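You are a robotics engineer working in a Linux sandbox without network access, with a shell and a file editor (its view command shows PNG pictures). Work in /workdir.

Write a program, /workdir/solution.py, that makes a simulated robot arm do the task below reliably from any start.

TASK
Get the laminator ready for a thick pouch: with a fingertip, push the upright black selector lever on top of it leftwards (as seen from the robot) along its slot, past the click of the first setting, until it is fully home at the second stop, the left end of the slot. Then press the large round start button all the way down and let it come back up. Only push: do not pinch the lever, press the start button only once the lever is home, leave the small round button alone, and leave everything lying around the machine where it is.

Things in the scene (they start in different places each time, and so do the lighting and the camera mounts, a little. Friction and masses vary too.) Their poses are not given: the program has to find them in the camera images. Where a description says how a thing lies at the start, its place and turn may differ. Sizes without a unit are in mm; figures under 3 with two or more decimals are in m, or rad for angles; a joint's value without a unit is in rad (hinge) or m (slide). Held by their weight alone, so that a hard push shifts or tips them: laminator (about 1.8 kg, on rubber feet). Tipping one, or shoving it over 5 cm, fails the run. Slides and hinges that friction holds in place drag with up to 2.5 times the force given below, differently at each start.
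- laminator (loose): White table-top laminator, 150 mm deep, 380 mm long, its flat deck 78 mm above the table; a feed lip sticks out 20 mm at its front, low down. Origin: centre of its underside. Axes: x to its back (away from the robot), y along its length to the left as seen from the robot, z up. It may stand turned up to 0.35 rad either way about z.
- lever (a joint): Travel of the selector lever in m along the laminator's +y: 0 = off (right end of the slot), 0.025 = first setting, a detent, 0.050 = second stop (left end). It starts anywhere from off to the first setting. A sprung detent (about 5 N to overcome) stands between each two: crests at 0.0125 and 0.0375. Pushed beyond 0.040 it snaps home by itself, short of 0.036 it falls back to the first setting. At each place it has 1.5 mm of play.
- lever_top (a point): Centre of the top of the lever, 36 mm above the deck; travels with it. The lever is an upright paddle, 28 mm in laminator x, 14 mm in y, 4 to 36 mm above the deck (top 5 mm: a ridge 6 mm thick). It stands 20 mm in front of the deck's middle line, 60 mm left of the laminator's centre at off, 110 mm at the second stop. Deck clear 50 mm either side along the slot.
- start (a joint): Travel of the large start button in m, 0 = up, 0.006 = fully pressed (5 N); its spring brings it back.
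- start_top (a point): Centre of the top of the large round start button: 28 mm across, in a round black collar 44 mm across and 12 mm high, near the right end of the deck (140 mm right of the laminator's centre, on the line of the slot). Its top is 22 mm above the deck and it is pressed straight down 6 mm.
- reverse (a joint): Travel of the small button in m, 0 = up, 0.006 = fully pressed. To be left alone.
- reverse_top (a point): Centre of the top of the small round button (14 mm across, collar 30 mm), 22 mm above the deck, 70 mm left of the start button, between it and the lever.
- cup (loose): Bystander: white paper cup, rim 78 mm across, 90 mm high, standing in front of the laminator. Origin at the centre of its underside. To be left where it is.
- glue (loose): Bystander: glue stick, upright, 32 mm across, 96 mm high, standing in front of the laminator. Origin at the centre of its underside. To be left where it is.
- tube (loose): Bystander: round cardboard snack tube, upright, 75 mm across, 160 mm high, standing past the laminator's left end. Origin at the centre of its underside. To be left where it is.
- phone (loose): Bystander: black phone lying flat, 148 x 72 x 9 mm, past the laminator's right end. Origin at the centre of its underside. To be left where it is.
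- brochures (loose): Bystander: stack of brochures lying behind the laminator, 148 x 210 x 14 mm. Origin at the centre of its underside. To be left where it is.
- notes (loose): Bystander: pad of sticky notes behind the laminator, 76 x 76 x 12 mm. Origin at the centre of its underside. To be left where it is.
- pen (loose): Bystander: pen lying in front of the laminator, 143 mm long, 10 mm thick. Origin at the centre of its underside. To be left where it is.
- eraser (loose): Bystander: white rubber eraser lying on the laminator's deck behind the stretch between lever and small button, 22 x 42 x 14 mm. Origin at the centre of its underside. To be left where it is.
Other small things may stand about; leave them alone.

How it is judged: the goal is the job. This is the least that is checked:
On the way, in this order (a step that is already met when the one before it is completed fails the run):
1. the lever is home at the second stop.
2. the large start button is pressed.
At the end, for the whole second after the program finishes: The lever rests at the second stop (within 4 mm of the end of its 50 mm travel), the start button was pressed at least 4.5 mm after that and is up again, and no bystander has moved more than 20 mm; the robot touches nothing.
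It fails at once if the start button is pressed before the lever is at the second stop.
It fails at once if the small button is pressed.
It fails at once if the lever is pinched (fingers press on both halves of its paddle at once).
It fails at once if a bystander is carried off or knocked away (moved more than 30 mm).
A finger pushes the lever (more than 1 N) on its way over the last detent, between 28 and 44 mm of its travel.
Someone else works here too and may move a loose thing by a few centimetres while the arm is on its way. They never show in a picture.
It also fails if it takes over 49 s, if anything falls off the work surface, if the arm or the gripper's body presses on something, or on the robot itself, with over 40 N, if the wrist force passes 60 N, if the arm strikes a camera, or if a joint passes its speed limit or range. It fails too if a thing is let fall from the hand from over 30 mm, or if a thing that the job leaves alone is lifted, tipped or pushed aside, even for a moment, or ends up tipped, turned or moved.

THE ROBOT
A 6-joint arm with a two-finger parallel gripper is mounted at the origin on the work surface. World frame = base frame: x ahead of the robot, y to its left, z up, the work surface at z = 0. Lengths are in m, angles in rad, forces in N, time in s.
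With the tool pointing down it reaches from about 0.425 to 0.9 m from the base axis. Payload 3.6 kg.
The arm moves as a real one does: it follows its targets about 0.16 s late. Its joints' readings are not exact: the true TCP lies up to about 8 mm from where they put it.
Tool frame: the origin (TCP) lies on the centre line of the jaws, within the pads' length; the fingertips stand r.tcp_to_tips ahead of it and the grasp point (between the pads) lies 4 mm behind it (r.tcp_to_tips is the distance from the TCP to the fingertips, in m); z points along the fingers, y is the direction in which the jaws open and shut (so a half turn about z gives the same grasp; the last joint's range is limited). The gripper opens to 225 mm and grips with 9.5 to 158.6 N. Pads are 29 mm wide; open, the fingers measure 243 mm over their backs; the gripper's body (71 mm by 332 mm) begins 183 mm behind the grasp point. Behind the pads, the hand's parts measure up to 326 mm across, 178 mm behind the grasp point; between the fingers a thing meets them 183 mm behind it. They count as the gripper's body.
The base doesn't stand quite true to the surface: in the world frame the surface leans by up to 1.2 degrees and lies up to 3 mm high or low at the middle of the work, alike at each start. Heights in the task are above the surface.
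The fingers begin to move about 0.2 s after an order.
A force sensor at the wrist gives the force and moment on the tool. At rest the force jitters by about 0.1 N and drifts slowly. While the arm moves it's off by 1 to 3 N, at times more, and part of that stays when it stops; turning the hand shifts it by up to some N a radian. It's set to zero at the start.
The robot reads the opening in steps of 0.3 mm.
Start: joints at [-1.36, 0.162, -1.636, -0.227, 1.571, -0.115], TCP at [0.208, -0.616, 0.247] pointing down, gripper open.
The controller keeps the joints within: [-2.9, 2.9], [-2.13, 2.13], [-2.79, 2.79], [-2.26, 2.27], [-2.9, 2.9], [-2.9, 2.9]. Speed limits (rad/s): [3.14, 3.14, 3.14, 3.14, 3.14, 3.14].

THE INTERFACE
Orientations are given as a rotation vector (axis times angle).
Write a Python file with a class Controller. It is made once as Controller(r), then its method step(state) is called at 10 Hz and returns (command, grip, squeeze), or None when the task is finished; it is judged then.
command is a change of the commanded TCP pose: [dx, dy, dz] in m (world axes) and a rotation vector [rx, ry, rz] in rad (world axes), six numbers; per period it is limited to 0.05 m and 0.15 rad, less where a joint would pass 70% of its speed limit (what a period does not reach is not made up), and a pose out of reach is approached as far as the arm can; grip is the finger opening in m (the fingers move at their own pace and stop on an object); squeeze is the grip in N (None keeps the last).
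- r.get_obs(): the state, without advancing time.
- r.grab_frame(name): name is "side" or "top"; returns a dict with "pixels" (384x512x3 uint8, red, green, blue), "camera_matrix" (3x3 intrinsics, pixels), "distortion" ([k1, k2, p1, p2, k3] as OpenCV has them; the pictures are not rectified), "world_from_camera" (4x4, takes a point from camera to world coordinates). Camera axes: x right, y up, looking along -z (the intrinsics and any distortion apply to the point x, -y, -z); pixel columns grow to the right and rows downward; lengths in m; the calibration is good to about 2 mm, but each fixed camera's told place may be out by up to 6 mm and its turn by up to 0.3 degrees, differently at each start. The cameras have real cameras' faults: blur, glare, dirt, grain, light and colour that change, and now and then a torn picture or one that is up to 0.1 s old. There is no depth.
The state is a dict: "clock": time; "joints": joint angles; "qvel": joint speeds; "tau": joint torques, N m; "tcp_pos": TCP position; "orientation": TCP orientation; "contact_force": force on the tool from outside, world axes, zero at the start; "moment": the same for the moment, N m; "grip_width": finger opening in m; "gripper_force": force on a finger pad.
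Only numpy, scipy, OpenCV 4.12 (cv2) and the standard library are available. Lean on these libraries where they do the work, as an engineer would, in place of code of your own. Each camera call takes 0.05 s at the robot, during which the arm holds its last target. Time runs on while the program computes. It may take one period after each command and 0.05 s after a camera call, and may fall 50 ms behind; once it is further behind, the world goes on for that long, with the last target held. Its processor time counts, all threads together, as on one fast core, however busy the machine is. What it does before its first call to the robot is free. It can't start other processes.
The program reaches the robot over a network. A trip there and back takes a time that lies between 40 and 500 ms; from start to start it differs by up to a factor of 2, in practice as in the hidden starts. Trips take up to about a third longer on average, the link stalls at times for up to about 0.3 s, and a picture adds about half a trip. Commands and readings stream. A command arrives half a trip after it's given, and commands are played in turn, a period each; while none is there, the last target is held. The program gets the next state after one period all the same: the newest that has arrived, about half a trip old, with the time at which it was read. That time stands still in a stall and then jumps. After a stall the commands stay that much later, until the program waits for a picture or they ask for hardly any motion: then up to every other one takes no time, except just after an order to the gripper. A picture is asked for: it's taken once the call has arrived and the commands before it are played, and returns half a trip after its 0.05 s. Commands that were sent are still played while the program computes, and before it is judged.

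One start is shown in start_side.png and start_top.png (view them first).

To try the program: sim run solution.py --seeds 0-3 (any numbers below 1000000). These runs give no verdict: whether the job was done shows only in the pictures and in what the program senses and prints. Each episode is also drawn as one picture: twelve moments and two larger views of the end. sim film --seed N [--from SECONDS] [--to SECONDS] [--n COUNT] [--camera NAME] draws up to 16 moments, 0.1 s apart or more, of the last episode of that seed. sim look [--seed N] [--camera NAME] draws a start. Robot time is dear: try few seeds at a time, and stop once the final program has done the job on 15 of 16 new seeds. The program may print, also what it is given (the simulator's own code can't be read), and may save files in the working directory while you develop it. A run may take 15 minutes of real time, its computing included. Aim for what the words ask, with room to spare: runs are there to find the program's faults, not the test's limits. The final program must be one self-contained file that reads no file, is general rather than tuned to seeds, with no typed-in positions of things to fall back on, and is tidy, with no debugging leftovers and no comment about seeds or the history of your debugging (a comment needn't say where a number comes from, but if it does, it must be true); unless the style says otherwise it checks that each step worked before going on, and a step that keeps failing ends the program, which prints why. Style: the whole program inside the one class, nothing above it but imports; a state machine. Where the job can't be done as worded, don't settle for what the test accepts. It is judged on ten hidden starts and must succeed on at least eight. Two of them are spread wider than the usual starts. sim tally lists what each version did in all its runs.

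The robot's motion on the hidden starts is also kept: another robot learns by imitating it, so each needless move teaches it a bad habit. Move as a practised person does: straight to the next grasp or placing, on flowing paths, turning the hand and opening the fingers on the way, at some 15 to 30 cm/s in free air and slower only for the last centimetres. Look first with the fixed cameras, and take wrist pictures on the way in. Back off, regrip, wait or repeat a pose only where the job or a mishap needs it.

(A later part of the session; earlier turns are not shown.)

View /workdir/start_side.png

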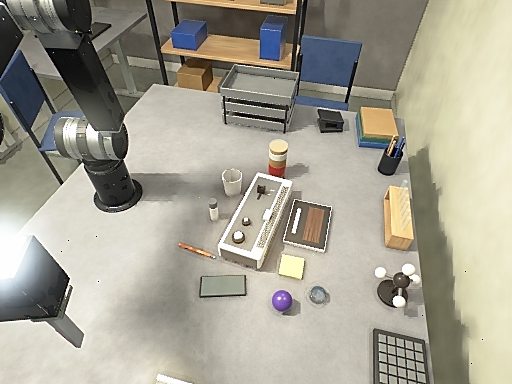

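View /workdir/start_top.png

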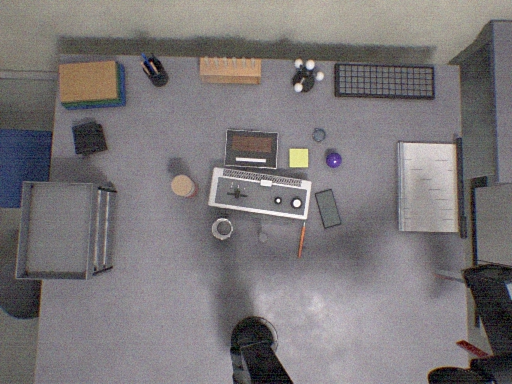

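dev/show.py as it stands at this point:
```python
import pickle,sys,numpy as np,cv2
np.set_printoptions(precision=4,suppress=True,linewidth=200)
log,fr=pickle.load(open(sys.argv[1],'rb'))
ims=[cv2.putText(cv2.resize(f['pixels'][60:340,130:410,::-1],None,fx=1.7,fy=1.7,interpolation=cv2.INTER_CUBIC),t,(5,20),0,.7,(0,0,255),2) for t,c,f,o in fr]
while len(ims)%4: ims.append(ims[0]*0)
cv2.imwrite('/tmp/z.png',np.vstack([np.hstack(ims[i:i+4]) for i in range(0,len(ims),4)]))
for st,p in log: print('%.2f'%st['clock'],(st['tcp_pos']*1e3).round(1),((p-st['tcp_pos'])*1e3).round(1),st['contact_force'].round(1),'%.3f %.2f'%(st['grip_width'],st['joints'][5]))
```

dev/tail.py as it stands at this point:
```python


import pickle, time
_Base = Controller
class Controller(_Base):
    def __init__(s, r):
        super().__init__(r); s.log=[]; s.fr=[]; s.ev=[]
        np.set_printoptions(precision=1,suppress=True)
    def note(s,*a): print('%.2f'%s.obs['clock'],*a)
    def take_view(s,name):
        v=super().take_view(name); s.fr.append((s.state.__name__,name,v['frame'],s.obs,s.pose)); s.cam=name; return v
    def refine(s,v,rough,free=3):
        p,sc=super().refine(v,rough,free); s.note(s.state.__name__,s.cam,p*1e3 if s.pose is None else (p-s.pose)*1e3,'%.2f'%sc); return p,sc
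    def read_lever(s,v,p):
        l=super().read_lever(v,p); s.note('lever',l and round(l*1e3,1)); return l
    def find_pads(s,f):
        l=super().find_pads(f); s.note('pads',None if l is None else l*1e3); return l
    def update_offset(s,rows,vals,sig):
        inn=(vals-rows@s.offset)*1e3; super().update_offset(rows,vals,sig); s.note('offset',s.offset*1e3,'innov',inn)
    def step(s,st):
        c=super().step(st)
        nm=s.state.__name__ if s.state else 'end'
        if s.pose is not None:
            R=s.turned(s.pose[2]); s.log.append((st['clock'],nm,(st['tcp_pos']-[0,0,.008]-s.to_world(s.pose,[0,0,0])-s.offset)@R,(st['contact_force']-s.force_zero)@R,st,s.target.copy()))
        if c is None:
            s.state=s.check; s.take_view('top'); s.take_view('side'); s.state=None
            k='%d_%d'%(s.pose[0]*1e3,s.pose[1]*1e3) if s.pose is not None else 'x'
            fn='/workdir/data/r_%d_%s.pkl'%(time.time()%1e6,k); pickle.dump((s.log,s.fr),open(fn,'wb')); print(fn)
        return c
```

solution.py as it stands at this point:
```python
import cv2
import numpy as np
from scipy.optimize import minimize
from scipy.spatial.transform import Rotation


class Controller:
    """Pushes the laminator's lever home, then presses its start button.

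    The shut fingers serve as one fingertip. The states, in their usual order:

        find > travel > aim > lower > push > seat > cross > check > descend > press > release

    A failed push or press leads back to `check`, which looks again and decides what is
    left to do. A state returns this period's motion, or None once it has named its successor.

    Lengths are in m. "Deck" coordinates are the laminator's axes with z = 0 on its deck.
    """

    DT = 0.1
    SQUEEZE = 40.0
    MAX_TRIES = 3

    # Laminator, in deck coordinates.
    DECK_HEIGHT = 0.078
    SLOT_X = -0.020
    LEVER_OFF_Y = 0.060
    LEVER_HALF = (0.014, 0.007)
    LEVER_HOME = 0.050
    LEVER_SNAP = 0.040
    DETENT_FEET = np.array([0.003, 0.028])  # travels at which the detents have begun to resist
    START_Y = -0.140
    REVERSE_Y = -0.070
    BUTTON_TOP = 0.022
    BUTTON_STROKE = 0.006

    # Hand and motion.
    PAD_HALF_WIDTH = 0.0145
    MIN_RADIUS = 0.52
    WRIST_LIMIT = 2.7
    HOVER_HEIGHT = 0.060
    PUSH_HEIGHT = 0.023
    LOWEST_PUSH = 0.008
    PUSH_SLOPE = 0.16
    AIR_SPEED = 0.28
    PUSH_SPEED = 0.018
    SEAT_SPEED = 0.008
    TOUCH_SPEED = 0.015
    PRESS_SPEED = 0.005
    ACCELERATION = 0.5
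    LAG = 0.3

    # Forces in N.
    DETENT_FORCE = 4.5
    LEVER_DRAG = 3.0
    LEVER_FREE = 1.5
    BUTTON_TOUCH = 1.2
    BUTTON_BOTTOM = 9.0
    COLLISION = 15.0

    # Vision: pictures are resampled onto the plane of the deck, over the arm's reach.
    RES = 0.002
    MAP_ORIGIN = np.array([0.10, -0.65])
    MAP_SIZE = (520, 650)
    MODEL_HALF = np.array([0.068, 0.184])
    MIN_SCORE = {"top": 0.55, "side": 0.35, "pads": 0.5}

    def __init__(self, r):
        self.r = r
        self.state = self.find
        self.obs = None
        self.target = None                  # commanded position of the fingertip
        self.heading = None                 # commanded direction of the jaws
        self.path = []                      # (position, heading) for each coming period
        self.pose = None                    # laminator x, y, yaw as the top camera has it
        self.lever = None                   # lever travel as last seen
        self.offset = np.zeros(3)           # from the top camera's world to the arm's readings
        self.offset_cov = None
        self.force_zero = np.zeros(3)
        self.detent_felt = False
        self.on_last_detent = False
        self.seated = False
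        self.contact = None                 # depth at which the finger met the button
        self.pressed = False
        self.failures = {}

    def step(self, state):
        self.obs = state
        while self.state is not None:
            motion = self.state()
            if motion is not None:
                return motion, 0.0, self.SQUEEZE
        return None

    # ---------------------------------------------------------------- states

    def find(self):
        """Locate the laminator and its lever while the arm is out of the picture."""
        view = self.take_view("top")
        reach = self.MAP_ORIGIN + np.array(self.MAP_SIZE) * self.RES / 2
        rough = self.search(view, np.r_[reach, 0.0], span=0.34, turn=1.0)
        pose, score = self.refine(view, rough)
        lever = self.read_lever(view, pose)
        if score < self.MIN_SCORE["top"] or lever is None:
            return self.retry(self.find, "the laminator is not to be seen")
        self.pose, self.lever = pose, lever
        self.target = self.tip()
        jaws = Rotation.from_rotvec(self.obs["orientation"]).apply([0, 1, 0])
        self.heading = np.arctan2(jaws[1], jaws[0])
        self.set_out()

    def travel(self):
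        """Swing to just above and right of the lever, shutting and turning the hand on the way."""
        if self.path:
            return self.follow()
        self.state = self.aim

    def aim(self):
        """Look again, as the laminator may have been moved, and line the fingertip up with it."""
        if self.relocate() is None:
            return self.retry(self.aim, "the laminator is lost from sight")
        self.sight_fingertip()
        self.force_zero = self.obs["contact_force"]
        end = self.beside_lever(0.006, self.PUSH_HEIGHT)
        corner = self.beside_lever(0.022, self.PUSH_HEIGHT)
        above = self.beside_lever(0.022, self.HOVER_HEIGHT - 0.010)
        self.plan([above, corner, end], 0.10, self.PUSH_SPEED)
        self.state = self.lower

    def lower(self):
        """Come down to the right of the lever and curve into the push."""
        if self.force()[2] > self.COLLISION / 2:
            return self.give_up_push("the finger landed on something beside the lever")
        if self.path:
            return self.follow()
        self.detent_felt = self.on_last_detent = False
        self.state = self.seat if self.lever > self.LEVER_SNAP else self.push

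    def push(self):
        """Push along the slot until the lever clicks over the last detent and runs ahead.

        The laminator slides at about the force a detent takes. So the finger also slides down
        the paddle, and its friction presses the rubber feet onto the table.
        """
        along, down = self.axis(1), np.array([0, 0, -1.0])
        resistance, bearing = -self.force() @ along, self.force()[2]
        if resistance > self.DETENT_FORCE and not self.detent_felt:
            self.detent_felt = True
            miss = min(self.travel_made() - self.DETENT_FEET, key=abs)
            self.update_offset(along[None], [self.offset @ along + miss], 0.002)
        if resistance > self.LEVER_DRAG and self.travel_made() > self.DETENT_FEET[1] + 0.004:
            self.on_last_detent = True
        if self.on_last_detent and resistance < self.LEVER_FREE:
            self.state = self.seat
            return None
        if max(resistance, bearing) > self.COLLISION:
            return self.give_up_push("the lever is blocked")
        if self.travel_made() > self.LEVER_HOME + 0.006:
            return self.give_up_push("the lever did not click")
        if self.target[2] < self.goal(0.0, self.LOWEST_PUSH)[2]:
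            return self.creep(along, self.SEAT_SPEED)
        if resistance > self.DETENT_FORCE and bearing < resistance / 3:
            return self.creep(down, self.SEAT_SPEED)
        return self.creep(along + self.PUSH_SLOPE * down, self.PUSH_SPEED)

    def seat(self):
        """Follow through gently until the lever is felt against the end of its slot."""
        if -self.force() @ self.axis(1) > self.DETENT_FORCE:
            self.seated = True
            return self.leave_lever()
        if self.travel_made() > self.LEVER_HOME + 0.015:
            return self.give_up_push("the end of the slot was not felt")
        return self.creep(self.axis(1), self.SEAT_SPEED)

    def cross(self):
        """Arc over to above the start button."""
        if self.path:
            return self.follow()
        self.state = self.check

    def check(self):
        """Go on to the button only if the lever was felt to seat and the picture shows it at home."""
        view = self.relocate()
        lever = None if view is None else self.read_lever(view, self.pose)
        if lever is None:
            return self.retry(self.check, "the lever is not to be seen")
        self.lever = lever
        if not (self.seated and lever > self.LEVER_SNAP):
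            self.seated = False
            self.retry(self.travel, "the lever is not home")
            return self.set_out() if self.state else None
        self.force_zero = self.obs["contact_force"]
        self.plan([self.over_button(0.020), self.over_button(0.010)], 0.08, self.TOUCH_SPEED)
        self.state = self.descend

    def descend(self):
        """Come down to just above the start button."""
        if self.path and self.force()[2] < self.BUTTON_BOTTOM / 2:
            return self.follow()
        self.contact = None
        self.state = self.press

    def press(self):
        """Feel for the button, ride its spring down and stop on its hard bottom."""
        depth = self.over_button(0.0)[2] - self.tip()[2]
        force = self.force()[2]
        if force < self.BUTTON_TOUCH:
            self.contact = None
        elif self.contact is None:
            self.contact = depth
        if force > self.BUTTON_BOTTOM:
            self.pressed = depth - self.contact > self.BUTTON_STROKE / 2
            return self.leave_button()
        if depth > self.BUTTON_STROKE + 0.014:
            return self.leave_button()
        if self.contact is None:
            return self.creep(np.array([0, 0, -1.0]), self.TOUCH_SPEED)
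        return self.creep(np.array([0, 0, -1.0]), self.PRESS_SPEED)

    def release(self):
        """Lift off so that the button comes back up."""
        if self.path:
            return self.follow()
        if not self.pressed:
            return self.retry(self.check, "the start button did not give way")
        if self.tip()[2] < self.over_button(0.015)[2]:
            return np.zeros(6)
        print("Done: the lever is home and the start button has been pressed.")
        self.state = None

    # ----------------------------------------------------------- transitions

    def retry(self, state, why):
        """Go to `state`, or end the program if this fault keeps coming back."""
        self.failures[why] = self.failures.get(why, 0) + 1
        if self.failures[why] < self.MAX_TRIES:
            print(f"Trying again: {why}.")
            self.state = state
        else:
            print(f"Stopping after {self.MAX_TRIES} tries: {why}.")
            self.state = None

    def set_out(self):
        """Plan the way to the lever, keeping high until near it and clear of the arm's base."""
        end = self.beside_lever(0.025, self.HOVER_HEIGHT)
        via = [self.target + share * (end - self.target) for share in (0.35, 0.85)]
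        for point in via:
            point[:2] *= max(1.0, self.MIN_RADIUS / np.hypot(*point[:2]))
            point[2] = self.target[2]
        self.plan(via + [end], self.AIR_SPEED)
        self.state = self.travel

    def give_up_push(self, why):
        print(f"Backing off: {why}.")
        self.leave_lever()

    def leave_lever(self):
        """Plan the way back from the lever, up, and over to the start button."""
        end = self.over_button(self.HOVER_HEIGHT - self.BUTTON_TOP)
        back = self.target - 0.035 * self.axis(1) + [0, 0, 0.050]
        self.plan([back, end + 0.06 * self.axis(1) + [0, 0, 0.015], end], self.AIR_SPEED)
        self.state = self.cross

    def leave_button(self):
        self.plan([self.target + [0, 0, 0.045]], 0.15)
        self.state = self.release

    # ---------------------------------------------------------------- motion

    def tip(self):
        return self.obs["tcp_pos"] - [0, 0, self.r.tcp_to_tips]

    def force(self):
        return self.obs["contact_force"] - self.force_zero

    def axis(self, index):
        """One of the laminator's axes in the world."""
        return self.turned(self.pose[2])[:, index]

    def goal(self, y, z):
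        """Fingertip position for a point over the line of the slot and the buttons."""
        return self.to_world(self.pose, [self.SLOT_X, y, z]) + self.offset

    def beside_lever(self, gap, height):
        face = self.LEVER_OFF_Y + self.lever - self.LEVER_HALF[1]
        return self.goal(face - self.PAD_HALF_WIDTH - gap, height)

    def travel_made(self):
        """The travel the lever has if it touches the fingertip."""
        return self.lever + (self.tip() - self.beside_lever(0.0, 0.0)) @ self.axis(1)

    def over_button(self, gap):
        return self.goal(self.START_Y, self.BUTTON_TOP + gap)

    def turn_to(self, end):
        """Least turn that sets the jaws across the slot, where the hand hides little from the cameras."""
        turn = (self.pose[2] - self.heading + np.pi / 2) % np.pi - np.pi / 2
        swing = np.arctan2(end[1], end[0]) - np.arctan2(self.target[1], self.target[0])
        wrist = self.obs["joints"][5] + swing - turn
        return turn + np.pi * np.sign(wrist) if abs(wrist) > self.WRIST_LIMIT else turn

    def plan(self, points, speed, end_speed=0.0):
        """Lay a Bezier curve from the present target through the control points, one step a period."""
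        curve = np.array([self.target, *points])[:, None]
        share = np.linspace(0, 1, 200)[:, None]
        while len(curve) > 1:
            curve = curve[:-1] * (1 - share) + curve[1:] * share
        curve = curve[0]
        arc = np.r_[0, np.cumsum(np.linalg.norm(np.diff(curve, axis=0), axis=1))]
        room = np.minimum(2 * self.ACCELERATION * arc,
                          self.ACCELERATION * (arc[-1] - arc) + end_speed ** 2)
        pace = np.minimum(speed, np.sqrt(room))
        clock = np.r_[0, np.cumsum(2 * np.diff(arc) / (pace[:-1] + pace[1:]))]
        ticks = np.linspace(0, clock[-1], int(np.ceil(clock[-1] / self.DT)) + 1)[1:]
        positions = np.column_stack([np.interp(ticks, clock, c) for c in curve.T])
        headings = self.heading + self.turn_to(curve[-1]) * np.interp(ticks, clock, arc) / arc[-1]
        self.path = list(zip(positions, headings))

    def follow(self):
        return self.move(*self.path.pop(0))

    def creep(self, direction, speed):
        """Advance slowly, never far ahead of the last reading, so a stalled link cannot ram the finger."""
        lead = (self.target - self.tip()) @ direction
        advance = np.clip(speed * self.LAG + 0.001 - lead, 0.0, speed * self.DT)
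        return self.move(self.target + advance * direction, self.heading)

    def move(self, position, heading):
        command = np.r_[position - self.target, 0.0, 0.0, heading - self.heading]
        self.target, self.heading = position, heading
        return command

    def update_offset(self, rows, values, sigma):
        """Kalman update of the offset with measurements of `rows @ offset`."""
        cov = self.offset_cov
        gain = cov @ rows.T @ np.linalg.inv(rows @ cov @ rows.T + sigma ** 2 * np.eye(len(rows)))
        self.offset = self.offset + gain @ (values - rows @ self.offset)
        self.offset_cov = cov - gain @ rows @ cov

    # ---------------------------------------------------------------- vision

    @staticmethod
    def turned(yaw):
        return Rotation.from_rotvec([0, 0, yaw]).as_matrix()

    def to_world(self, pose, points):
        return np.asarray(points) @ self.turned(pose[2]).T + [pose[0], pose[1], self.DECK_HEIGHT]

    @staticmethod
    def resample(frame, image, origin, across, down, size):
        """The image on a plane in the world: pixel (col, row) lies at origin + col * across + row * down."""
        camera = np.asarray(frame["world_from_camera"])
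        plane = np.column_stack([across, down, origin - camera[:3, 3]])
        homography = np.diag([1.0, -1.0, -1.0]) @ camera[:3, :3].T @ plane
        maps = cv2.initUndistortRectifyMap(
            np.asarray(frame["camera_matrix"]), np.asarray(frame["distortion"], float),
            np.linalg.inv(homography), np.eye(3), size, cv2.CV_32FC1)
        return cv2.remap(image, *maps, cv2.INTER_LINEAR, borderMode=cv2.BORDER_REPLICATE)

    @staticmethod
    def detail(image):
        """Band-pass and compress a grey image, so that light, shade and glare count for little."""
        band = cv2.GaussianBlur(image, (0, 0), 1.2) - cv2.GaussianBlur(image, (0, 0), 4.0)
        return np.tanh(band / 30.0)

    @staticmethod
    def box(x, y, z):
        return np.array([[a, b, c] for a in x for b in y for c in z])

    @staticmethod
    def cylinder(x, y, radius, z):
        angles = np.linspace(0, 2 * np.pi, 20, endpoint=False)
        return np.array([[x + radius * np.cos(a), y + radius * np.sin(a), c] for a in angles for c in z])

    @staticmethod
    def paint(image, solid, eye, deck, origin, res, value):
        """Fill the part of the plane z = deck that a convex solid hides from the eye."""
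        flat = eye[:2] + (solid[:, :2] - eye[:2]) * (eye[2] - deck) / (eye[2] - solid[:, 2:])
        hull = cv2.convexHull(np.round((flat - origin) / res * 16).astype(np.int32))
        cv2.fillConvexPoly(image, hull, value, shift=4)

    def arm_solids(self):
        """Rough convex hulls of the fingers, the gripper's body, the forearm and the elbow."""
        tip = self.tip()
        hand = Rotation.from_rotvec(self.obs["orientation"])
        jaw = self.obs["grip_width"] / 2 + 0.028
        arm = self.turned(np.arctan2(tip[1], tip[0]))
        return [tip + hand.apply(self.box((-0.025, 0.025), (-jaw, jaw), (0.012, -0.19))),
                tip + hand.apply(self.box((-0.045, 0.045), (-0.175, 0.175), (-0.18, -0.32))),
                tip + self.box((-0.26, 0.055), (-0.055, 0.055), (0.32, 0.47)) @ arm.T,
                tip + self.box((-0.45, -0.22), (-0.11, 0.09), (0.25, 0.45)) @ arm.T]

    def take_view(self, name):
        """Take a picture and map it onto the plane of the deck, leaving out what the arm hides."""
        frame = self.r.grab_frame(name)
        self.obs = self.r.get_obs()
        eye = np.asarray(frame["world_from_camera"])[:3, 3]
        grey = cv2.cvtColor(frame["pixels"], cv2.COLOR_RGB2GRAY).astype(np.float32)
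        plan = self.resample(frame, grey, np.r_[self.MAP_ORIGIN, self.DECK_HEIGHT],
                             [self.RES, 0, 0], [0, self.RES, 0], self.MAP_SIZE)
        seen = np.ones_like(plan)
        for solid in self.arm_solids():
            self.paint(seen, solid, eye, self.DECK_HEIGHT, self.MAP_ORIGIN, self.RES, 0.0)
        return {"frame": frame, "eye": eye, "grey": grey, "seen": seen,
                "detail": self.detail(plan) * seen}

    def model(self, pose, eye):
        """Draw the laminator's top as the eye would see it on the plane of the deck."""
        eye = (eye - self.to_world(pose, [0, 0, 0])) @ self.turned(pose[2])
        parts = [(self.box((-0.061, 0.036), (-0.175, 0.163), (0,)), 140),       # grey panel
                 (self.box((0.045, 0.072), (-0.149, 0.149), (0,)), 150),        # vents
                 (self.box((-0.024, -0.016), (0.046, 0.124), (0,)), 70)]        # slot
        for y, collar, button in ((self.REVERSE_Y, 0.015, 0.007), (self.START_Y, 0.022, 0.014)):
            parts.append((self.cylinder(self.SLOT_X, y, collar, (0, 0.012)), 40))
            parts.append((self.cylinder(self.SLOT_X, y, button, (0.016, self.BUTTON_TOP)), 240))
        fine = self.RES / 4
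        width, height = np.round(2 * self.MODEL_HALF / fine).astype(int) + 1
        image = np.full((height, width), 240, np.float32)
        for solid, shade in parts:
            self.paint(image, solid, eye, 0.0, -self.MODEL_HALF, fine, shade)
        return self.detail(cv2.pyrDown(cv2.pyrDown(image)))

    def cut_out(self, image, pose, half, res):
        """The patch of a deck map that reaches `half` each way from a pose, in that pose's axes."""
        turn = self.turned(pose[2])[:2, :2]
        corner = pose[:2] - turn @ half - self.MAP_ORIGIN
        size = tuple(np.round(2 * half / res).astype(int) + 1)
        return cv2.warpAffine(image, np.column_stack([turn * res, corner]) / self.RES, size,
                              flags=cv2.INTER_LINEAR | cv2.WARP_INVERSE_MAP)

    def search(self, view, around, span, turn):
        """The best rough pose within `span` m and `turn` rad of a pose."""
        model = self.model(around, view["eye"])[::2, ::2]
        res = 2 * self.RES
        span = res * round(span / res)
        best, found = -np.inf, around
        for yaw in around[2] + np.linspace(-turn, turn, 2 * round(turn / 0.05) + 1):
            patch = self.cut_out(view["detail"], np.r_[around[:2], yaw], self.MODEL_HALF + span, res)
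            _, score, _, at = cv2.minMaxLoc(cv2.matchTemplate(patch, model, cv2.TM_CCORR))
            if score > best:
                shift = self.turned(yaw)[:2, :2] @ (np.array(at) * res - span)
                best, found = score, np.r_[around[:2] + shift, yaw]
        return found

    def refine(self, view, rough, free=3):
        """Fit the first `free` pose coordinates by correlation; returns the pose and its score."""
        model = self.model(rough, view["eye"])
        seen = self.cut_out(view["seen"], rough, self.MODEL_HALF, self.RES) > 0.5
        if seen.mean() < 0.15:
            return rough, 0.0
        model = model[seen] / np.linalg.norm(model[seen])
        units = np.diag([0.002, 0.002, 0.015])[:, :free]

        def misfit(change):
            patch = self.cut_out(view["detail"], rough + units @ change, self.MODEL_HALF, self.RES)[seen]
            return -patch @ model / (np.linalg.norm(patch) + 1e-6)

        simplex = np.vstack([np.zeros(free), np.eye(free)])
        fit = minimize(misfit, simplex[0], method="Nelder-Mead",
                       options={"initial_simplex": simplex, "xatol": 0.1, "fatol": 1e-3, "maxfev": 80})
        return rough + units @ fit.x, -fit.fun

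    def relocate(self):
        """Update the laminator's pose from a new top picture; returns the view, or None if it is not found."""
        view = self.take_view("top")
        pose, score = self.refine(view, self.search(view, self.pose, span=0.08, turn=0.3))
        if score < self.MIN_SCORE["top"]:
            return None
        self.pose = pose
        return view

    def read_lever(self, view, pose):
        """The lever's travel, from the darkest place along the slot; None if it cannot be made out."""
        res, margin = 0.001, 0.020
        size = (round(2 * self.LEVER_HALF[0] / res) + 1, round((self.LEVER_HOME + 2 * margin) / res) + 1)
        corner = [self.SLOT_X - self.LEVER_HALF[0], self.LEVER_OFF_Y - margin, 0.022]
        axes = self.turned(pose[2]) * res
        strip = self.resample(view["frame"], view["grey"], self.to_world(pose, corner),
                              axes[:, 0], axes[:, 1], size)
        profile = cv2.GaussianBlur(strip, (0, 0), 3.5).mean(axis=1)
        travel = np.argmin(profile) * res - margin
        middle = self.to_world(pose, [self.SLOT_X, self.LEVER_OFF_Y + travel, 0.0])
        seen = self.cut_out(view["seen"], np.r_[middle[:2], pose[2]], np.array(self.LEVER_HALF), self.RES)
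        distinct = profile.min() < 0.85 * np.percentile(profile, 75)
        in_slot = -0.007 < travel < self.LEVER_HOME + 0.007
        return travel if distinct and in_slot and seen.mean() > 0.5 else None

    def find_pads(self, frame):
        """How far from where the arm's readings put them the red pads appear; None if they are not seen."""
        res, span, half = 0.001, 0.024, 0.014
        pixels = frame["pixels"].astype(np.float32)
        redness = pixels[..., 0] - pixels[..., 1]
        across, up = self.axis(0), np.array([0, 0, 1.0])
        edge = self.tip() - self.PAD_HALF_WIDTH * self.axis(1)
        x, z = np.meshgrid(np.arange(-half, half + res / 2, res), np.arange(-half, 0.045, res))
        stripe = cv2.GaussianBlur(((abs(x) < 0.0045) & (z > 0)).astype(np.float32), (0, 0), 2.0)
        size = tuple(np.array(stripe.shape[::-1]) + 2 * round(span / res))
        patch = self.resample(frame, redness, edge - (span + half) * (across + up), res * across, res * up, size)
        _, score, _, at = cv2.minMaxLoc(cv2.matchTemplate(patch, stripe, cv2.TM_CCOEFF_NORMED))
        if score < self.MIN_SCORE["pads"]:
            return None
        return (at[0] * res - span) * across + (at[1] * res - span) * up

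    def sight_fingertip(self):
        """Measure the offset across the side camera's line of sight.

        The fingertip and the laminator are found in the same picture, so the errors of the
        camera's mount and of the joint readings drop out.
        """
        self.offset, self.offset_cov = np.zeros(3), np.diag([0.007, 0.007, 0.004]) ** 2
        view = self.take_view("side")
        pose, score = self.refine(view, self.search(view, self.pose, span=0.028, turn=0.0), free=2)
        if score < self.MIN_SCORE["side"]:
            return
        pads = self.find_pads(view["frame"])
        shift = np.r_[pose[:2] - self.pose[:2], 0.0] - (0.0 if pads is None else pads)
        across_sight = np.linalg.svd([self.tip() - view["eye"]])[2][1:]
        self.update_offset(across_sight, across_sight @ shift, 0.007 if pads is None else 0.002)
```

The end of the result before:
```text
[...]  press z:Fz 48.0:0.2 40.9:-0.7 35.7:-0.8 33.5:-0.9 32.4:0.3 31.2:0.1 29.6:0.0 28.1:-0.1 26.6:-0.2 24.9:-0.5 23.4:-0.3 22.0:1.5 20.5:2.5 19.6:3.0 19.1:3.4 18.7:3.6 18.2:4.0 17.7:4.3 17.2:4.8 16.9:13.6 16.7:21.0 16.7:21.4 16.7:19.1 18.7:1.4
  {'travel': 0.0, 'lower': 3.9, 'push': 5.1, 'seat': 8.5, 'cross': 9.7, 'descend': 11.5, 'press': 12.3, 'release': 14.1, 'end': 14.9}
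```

```bash
cd /workdir; cat > dev/diff.py <<'E'
import pickle,sys,numpy as np,cv2
rows=[]
for fn in sys.argv[1:]:
    log,fr=pickle.load(open(fn,'rb'))
    g=lambda f:f[2]['pixels']
    a=cv2.cvtColor(g(fr[0]),cv2.COLOR_RGB2GRAY);b=cv2.cvtColor(g(fr[-2]),cv2.COLOR_RGB2GRAY)
    d=np.dstack([a,a,b])
    aim=[f for f in fr if f[0]=='aim']
    ims=[d[90:280,160:390],g(aim[0])[90:280,160:390,::-1],g(aim[-1])[150:340,170:400,::-1],g(fr[-2])[90:280,160:390,::-1]]
    rows.append(cv2.putText(cv2.resize(np.hstack(ims),None,fx=1.8,fy=1.8,interpolation=cv2.INTER_CUBIC),fn[14:],(5,20),0,.6,(0,255,0),2))
cv2.imwrite('/tmp/z.png',np.vstack(rows))
E
python dev/diff.py data/r_* data/a/*125.pkl
```

View /tmp/z.png

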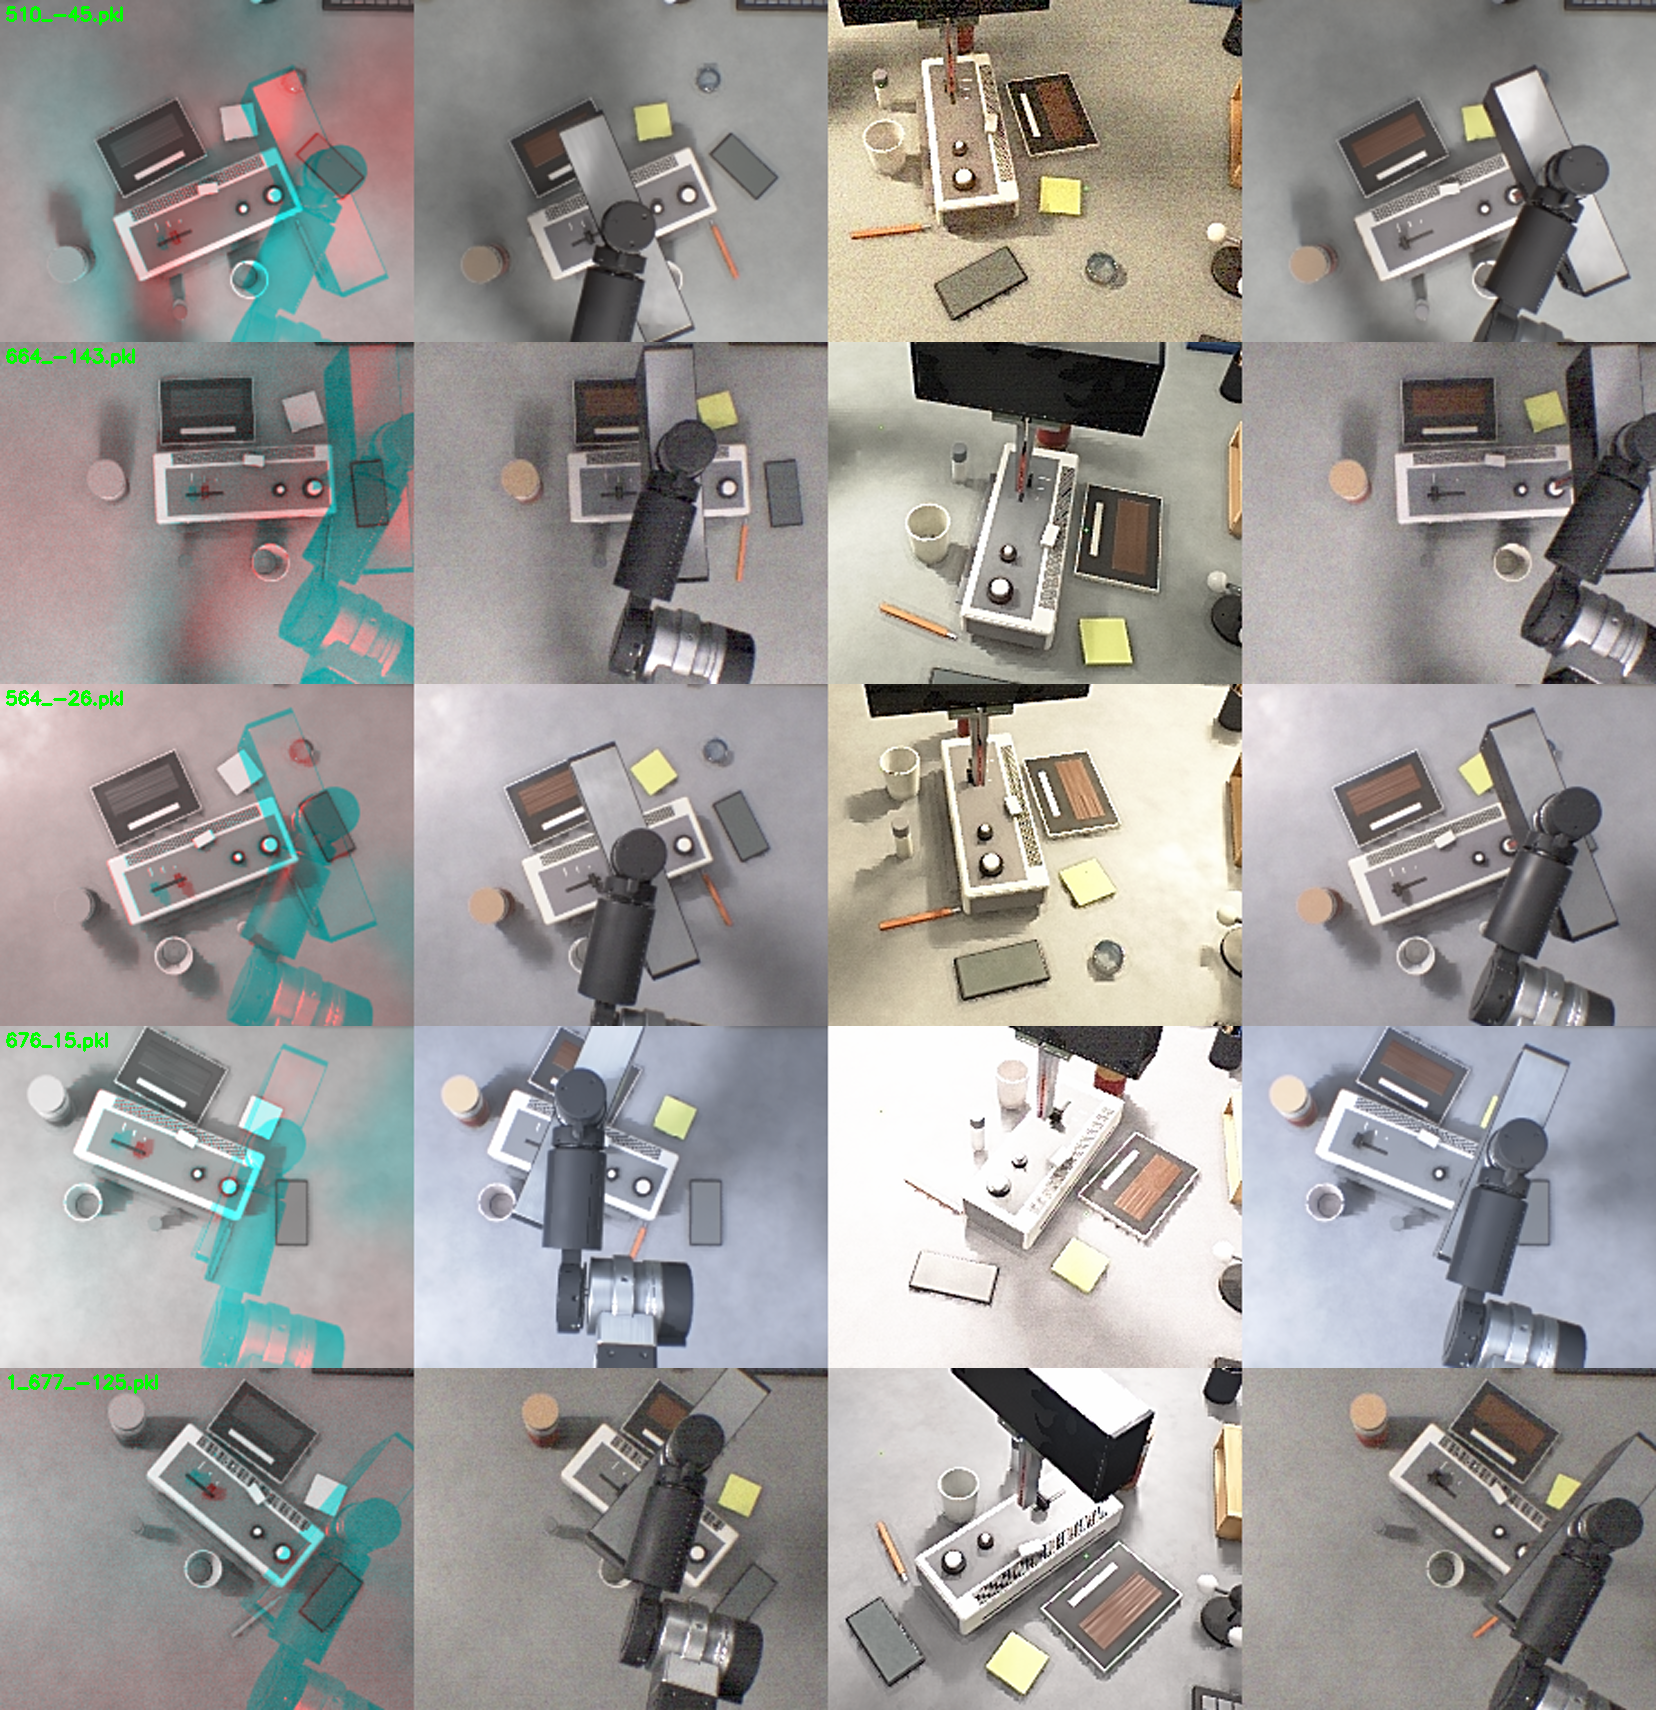

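```bash
cd /workdir; python - <<'E'
s=open('solution.py').read()
def rep(a,b):
    global s
    assert s.count(a)==1,a
    s=s.replace(a,b)
def between(a,b,new):
    global s
    i=s.index(a); j=s.index(b,i); s=s[:i]+new+s[j:]
between('    def find(self):','    def travel(self):','''    def find(self):
        """Locate the laminator and its lever while the arm is out of the picture."""
        view = self.take_view("top")
        middle = self.MAP_ORIGIN + np.array(self.MAP_SIZE) * self.RES / 2
        self.pose, _ = self.refine(view, self.search(view, np.r_[middle, 0.0], span=0.34, turn=1.0))
        self.lever = self.read_lever(view)
        if not self.observe(with_lever=True):
            return self.retry(self.find, "the laminator is not to be seen")
        self.target = self.tip()
        jaws = Rotation.from_rotvec(self.obs["orientation"]).apply([0, 1, 0])
        self.heading = np.arctan2(jaws[1], jaws[0])
        self.set_out()

''')
rep('if self.relocate() is None:','if not self.observe(with_lever=False):')
rep('self.beside_lever(0.006,','self.beside_lever(0.007,')
rep('''            self.update_offset(along[None], [self.offset @ along + miss], 0.002)
''','''            self.update_offset(along[None], [self.offset @ along + miss], 0.002, limit=0.012)
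''')
rep('''            self.seated = True
''','''            self.seated, self.lever = True, self.LEVER_HOME
''')
between('        view = self.relocate()','        self.force_zero','''        if not self.observe(with_lever=True):
            return self.retry(self.check, "the lever is not to be seen")
        if not (self.seated and self.lever > self.LEVER_SNAP):
            self.seated = False
            return self.retry(self.set_out, "the lever is not home")
''')
between('    def descend(self):','    def release(self):','''    def descend(self):
        """Come down to just above the start button."""
        if self.path and self.force()[2] < self.BUTTON_BOTTOM / 2:
            return self.follow()
        self.last_free_z = self.tip()[2]
        self.state = self.press

    def press(self):
        """Feel for the button, ride its spring down and stop on its hard bottom."""
        z, force = self.tip()[2], self.force()[2]
        if force > self.BUTTON_BOTTOM:
            self.pressed = self.last_free_z - z > 0.7 * self.BUTTON_STROKE
            return self.leave_button()
        if z < self.over_button(-self.BUTTON_STROKE - 0.010)[2]:
            return self.leave_button()
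        if force > self.BUTTON_TOUCH:
            return self.creep(self.DOWN, self.PRESS_SPEED)
        self.last_free_z = z
        return self.creep(self.DOWN, self.TOUCH_SPEED)

''')
rep('''        along, down = self.axis(1), np.array([0, 0, -1.0])
''','''        along = self.axis(1)
''')
rep('self.creep(down,','self.creep(self.DOWN,'); rep('self.PUSH_SLOPE * down','self.PUSH_SLOPE * self.DOWN')
rep('    MAX_TRIES = 3\n','    MAX_TRIES = 3\n    DOWN = np.array([0.0, 0.0, -1.0])\n')
rep('BUTTON_TOUCH = 1.2','BUTTON_TOUCH = 1.4')
rep('PAD_HALF_WIDTH = 0.0145','TIP_HALF_WIDTH = 0.013'); s=s.replace('PAD_HALF_WIDTH','TIP_HALF_WIDTH')
rep("        self.contact = None                 # depth at which the finger met the button\n","        self.last_free_z = None             # fingertip height just before it met the button\n")
rep('''        self.plan(via + [end], self.AIR_SPEED)
''','''        swing = np.arctan2(end[1], end[0]) - np.arctan2(self.target[1], self.target[0])
        turn = self.least_turn()
        wrist = self.obs["joints"][5] + swing - turn
        if abs(wrist) > self.WRIST_LIMIT:
            turn += np.pi * np.sign(wrist)
        self.plan([self.target, *via, end], self.AIR_SPEED, turn=turn)
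''')
rep('self.plan([above, corner, end], 0.10, self.PUSH_SPEED)','self.plan([self.target, above, corner, end], 0.10, self.PUSH_SPEED, self.least_turn())')
rep('self.plan([self.over_button(0.020), self.over_button(0.010)], 0.08, self.TOUCH_SPEED)','self.plan([self.target, self.over_button(0.020), self.over_button(0.008)], 0.08, self.TOUCH_SPEED)')
rep('back = self.target - 0.035','back = self.tip() - 0.035')
rep('self.plan([back, end','self.plan([self.tip(), back, end')
rep('self.plan([self.target + [0, 0, 0.045]], 0.15)','self.plan([self.tip(), self.tip() + [0, 0, 0.045]], 0.15)')
between('    def turn_to(self','        share = np.lin','''    def least_turn(self):
        """The turn that sets the jaws across the slot, where the hand hides little from the cameras."""
        return (self.pose[2] - self.heading + np.pi / 2) % np.pi - np.pi / 2

    def plan(self, points, speed, end_speed=0.0, turn=0.0):
        """Lay a Bezier curve over the control points and time it, one step a period."""
        curve = np.array(points)[:, None]
''')
rep('''        ticks = np.linspace(0, clock[-1], int(np.ceil(clock[-1] / self.DT)) + 1)[1:]
''','''        periods = int(np.ceil(max(clock[-1], abs(turn) / self.TURN_SPEED) / self.DT))
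        ticks = np.linspace(0, clock[-1], periods + 1)[1:]
''')
rep('self.turn_to(curve[-1]) *','turn *')
rep('    ACCELERATION','    TURN_SPEED = 0.7\n    ACCELERATION')
between('    def update_offset(','    # ---------------------------------------------------------------- vision','''    def update_offset(self, rows, values, sigma, limit):
        """Kalman update of the offset with measurements of `rows @ offset`, unless they miss by over `limit`."""
        miss, cov = values - rows @ self.offset, self.offset_cov
        if np.linalg.norm(miss) < limit:
            gain = cov @ rows.T @ np.linalg.inv(rows @ cov @ rows.T + sigma ** 2 * np.eye(len(rows)))
            self.offset = self.offset + gain @ miss
            self.offset_cov = cov - gain @ rows @ cov

''')
between('    def relocate(self):','        res, margin','''    def observe(self, with_lever):
        """Update the laminator's pose, and the lever's travel if asked, from the top camera.

        Anything unexpected has to show in two pictures running, as one may be torn or catch
        the laminator while it is being moved. Returns whether a steady reading was had.
        """
        for _ in range(self.MAX_TRIES):
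            view = self.take_view("top")
            pose, score = self.refine(view, self.search(view, self.pose, span=0.08, turn=0.3))
            if score < self.MIN_SCORE["top"]:
                continue
            steady = np.all(abs(pose - self.pose) < [0.007, 0.007, 0.04])
            self.pose = pose
            if with_lever:
                expected, self.lever = self.lever, self.read_lever(view)
                steady &= abs(self.lever - expected) < 0.008
            if steady:
                return True
        return False

    def read_lever(self, view):
        """The lever's travel, from the darkest place along the slot; NaN if it cannot be made out."""
        pose = self.pose
''')
rep("seen.mean() > 0.5 else None","seen.mean() > 0.5 else np.nan")
rep('''        self.offset, self.offset_cov = np.zeros(3), np.diag([0.007, 0.007, 0.004]) ** 2
''','''        self.offset, self.offset_cov = self.USUAL_SAG * self.DOWN, np.diag([0.007, 0.007, 0.003]) ** 2
''')
rep("0.007 if pads is None else 0.002)","0.007 if pads is None else 0.002, limit=0.024)")
s=s.replace('USUAL_SAG','USUAL_DROP')
rep('    MIN_RADIUS =',"    USUAL_DROP = 0.003                      # the arm's readings meet the deck this far below its stated height\n    MIN_RADIUS =")
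open('solution.py','w').write(s)
t=open('dev/tail.py').read()
t=t.replace('def read_lever(s,v,p)','def read_lever(s,v)').replace('super().read_lever(v,p)','super().read_lever(v)').replace('rows,vals,sig)','rows,vals,sig,limit)')
open('dev/tail.py','w').write(t)
E
mkdir -p looks; for s in $(seq 100 139); do f=$(sim look --seed $s --camera top | awk '{print $2}'); mv $f looks/$s.png; done
cat > dev/off1.py <<'E'
import sys,pickle,glob; sys.path.insert(0,'.')
import numpy as np,cv2
from solution import Controller
np.set_printoptions(precision=3,suppress=True)
class R:
    tcp_to_tips=.008
    def grab_frame(s,n): return s.f
    def get_obs(s): return s.o
r=R(); rng=np.random.default_rng(0)
for fn in sorted(glob.glob('data/**/r_*',recursive=True)):
    log,fr=pickle.load(open(fn,'rb'))
    for tag,name,f,o,p in fr[1:-2]:
        if name!='top' or tag=='find': continue
        r.f,r.o=f,o; c=Controller(r); v=c.take_view('top'); ref,_=c.refine(v,c.search(v,p,.02,.05)); e=[]
        for k in range(25):
            c.pose=ref+rng.uniform(-1,1,3)*[.05,.05,.25]; ok=c.observe(False); e.append(np.abs(c.pose-ref) if ok else [9,9,9])
        print(fn[-14:],tag,np.max(e,0)*1e3, 'seen %.2f'%c.cut_out(v['seen'],ref,c.MODEL_HALF,.002).mean())
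r.f,r.o=dict(fr[0][2]),fr[0][3]; ims=[]
for fn in sorted(glob.glob('looks/*')):
    r.f['pixels']=cv2.imread(fn)[...,::-1].copy(); c=Controller(r); c.obs=r.o; c.find()
    v=c.take_view('top'); print(fn,c.pose,'%.2f'%c.refine(v,c.pose)[1],'%.3f'%c.lever,c.state.__name__,'r_min %.3f'%np.hypot(*c.goal(.09,0)[:2]))
    R_=c.turned(c.pose[2]); ims.append(c.resample(r.f,r.f['pixels'],c.to_world(c.pose,[.11,.24,0]),-R_[:,1]*.0015,-R_[:,0]*.0015,(320,146))[...,::-1])
cv2.imwrite('/tmp/z.png',np.vstack([np.hstack(ims[i:i+5]) for i in range(0,40,5)]))
E
python dev/off1.py
```

View /tmp/z.png

```text
0_646_-153.pkl aim [0.296 0.208 2.113] seen 0.37
0_646_-153.pkl check [0.13  0.115 1.027] seen 0.91
1_677_-125.pkl aim [0.416 0.155 3.381] seen 0.30
1_677_-125.pkl check [0.143 0.13  0.875] seen 0.82
32_562_-20.pkl aim [0.092 0.185 0.748] seen 0.40
32_562_-20.pkl check [0.13  0.377 1.051] seen 0.84
34_510_-45.pkl aim [0.134 0.133 1.253] seen 0.44
34_510_-45.pkl check [0.182 0.307 0.961] seen 0.83
4_664_-143.pkl aim [0.122 0.16  1.24 ] seen 0.39
4_664_-143.pkl check [0.153 0.109 0.668] seen 0.86
35_564_-26.pkl aim [0.121 0.194 0.935] seen 0.40
35_564_-26.pkl check [0.182 0.204 0.874] seen 0.82
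735_676_15.pkl aim [0.129 0.117 0.738] seen 0.37
735_676_15.pkl check [0.093 0.192 1.8  ] seen 0.77
looks/100.png [ 0.559  0.032 -0.015] 0.85 0.021 travel r_min 0.554
looks/101.png [ 0.668 -0.064 -0.742] 0.76 0.034 travel r_min 0.714
looks/102.png [0.462 0.22  0.541] 0.80 0.025 travel r_min 0.490
looks/103.png [ 0.685 -0.134 -0.137] 0.83 0.023 travel r_min 0.679
looks/104.png [ 0.499 -0.076 -0.504] 0.85 0.005 travel r_min 0.525
looks/105.png [ 0.471 -0.014  0.108] 0.85 0.023 travel r_min 0.448
looks/106.png [ 0.659 -0.053 -0.181] 0.84 0.021 travel r_min 0.657
looks/107.png [0.49  0.125 0.62 ] 0.79 -0.003 travel r_min 0.461
looks/108.png [0.579 0.024 0.658] 0.81 0.030 travel r_min 0.515
looks/109.png [ 0.568 -0.101 -0.472] 0.85 0.031 travel r_min 0.591
looks/110.png [ 0.463 -0.113 -0.252] 0.85 0.027 travel r_min 0.466
looks/111.png [ 0.594 -0.109 -0.567] 0.84 0.005 travel r_min 0.625
looks/112.png [0.65  0.189 0.174] 0.84 0.000 travel r_min 0.673
looks/113.png [ 0.475 -0.029 -0.169] 0.85 0.027 travel r_min 0.474
looks/114.png [0.633 0.09  0.064] 0.79 0.022 travel r_min 0.633
looks/115.png [ 0.62  -0.069 -0.068] 0.78 0.004 travel r_min 0.606
looks/116.png [ 0.529 -0.052 -0.074] 0.82 -0.002 travel r_min 0.517
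looks/117.png [ 0.666  0.007 -0.497] 0.84 0.024 travel r_min 0.698
looks/118.png [ 0.598 -0.091  0.081] 0.86 0.023 travel r_min 0.571
looks/119.png [0.536 0.097 0.094] 0.85 0.000 travel r_min 0.540
looks/120.png [ 0.483  0.04  -0.236] 0.81 0.027 travel r_min 0.502
looks/121.png [ 0.5   -0.174 -0.812] 0.81 0.022 travel r_min 0.560
looks/122.png [ 0.597 -0.169 -0.077] 0.85 0.019 travel r_min 0.590
looks/123.png [0.494 0.025 0.08 ] 0.77 0.018 travel r_min 0.481
looks/124.png [ 0.601 -0.107  0.523] 0.81 0.031 travel r_min 0.541
looks/125.png [ 0.572 -0.112 -0.241] 0.84 -0.003 travel r_min 0.574
looks/126.png [0.495 0.027 0.181] 0.79 0.000 travel r_min 0.473
looks/127.png [0.517 0.007 0.055] 0.86 -0.001 travel r_min 0.501
looks/128.png [0.639 0.051 0.142] 0.84 0.003 travel r_min 0.622
looks/129.png [ 0.539 -0.001  0.76 ] 0.79 0.001 travel r_min 0.465
looks/130.png [0.529 0.054 0.377] 0.79 0.017 travel r_min 0.494
looks/131.png [ 0.687 -0.    -0.238] 0.86 0.004 travel r_min 0.695
looks/132.png [0.509 0.108 0.214] 0.84 0.017 travel r_min 0.508
looks/133.png [ 0.639 -0.017  0.276] 0.84 0.020 travel r_min 0.599
looks/134.png [ 0.485 -0.185 -0.329] 0.84 0.028 travel r_min 0.503
looks/135.png [0.671 0.011 0.062] 0.85 0.020 travel r_min 0.653
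looks/136.png [ 0.475 -0.163  0.11 ] 0.86 0.021 travel r_min 0.452
looks/137.png [ 0.586 -0.008 -0.589] 0.83 -0.005 travel r_min 0.624
looks/138.png [0.602 0.11  0.406] 0.82 0.019 travel r_min 0.578
looks/139.png [ 0.594  0.118 -0.133] 0.81 0.021 travel r_min 0.622
```

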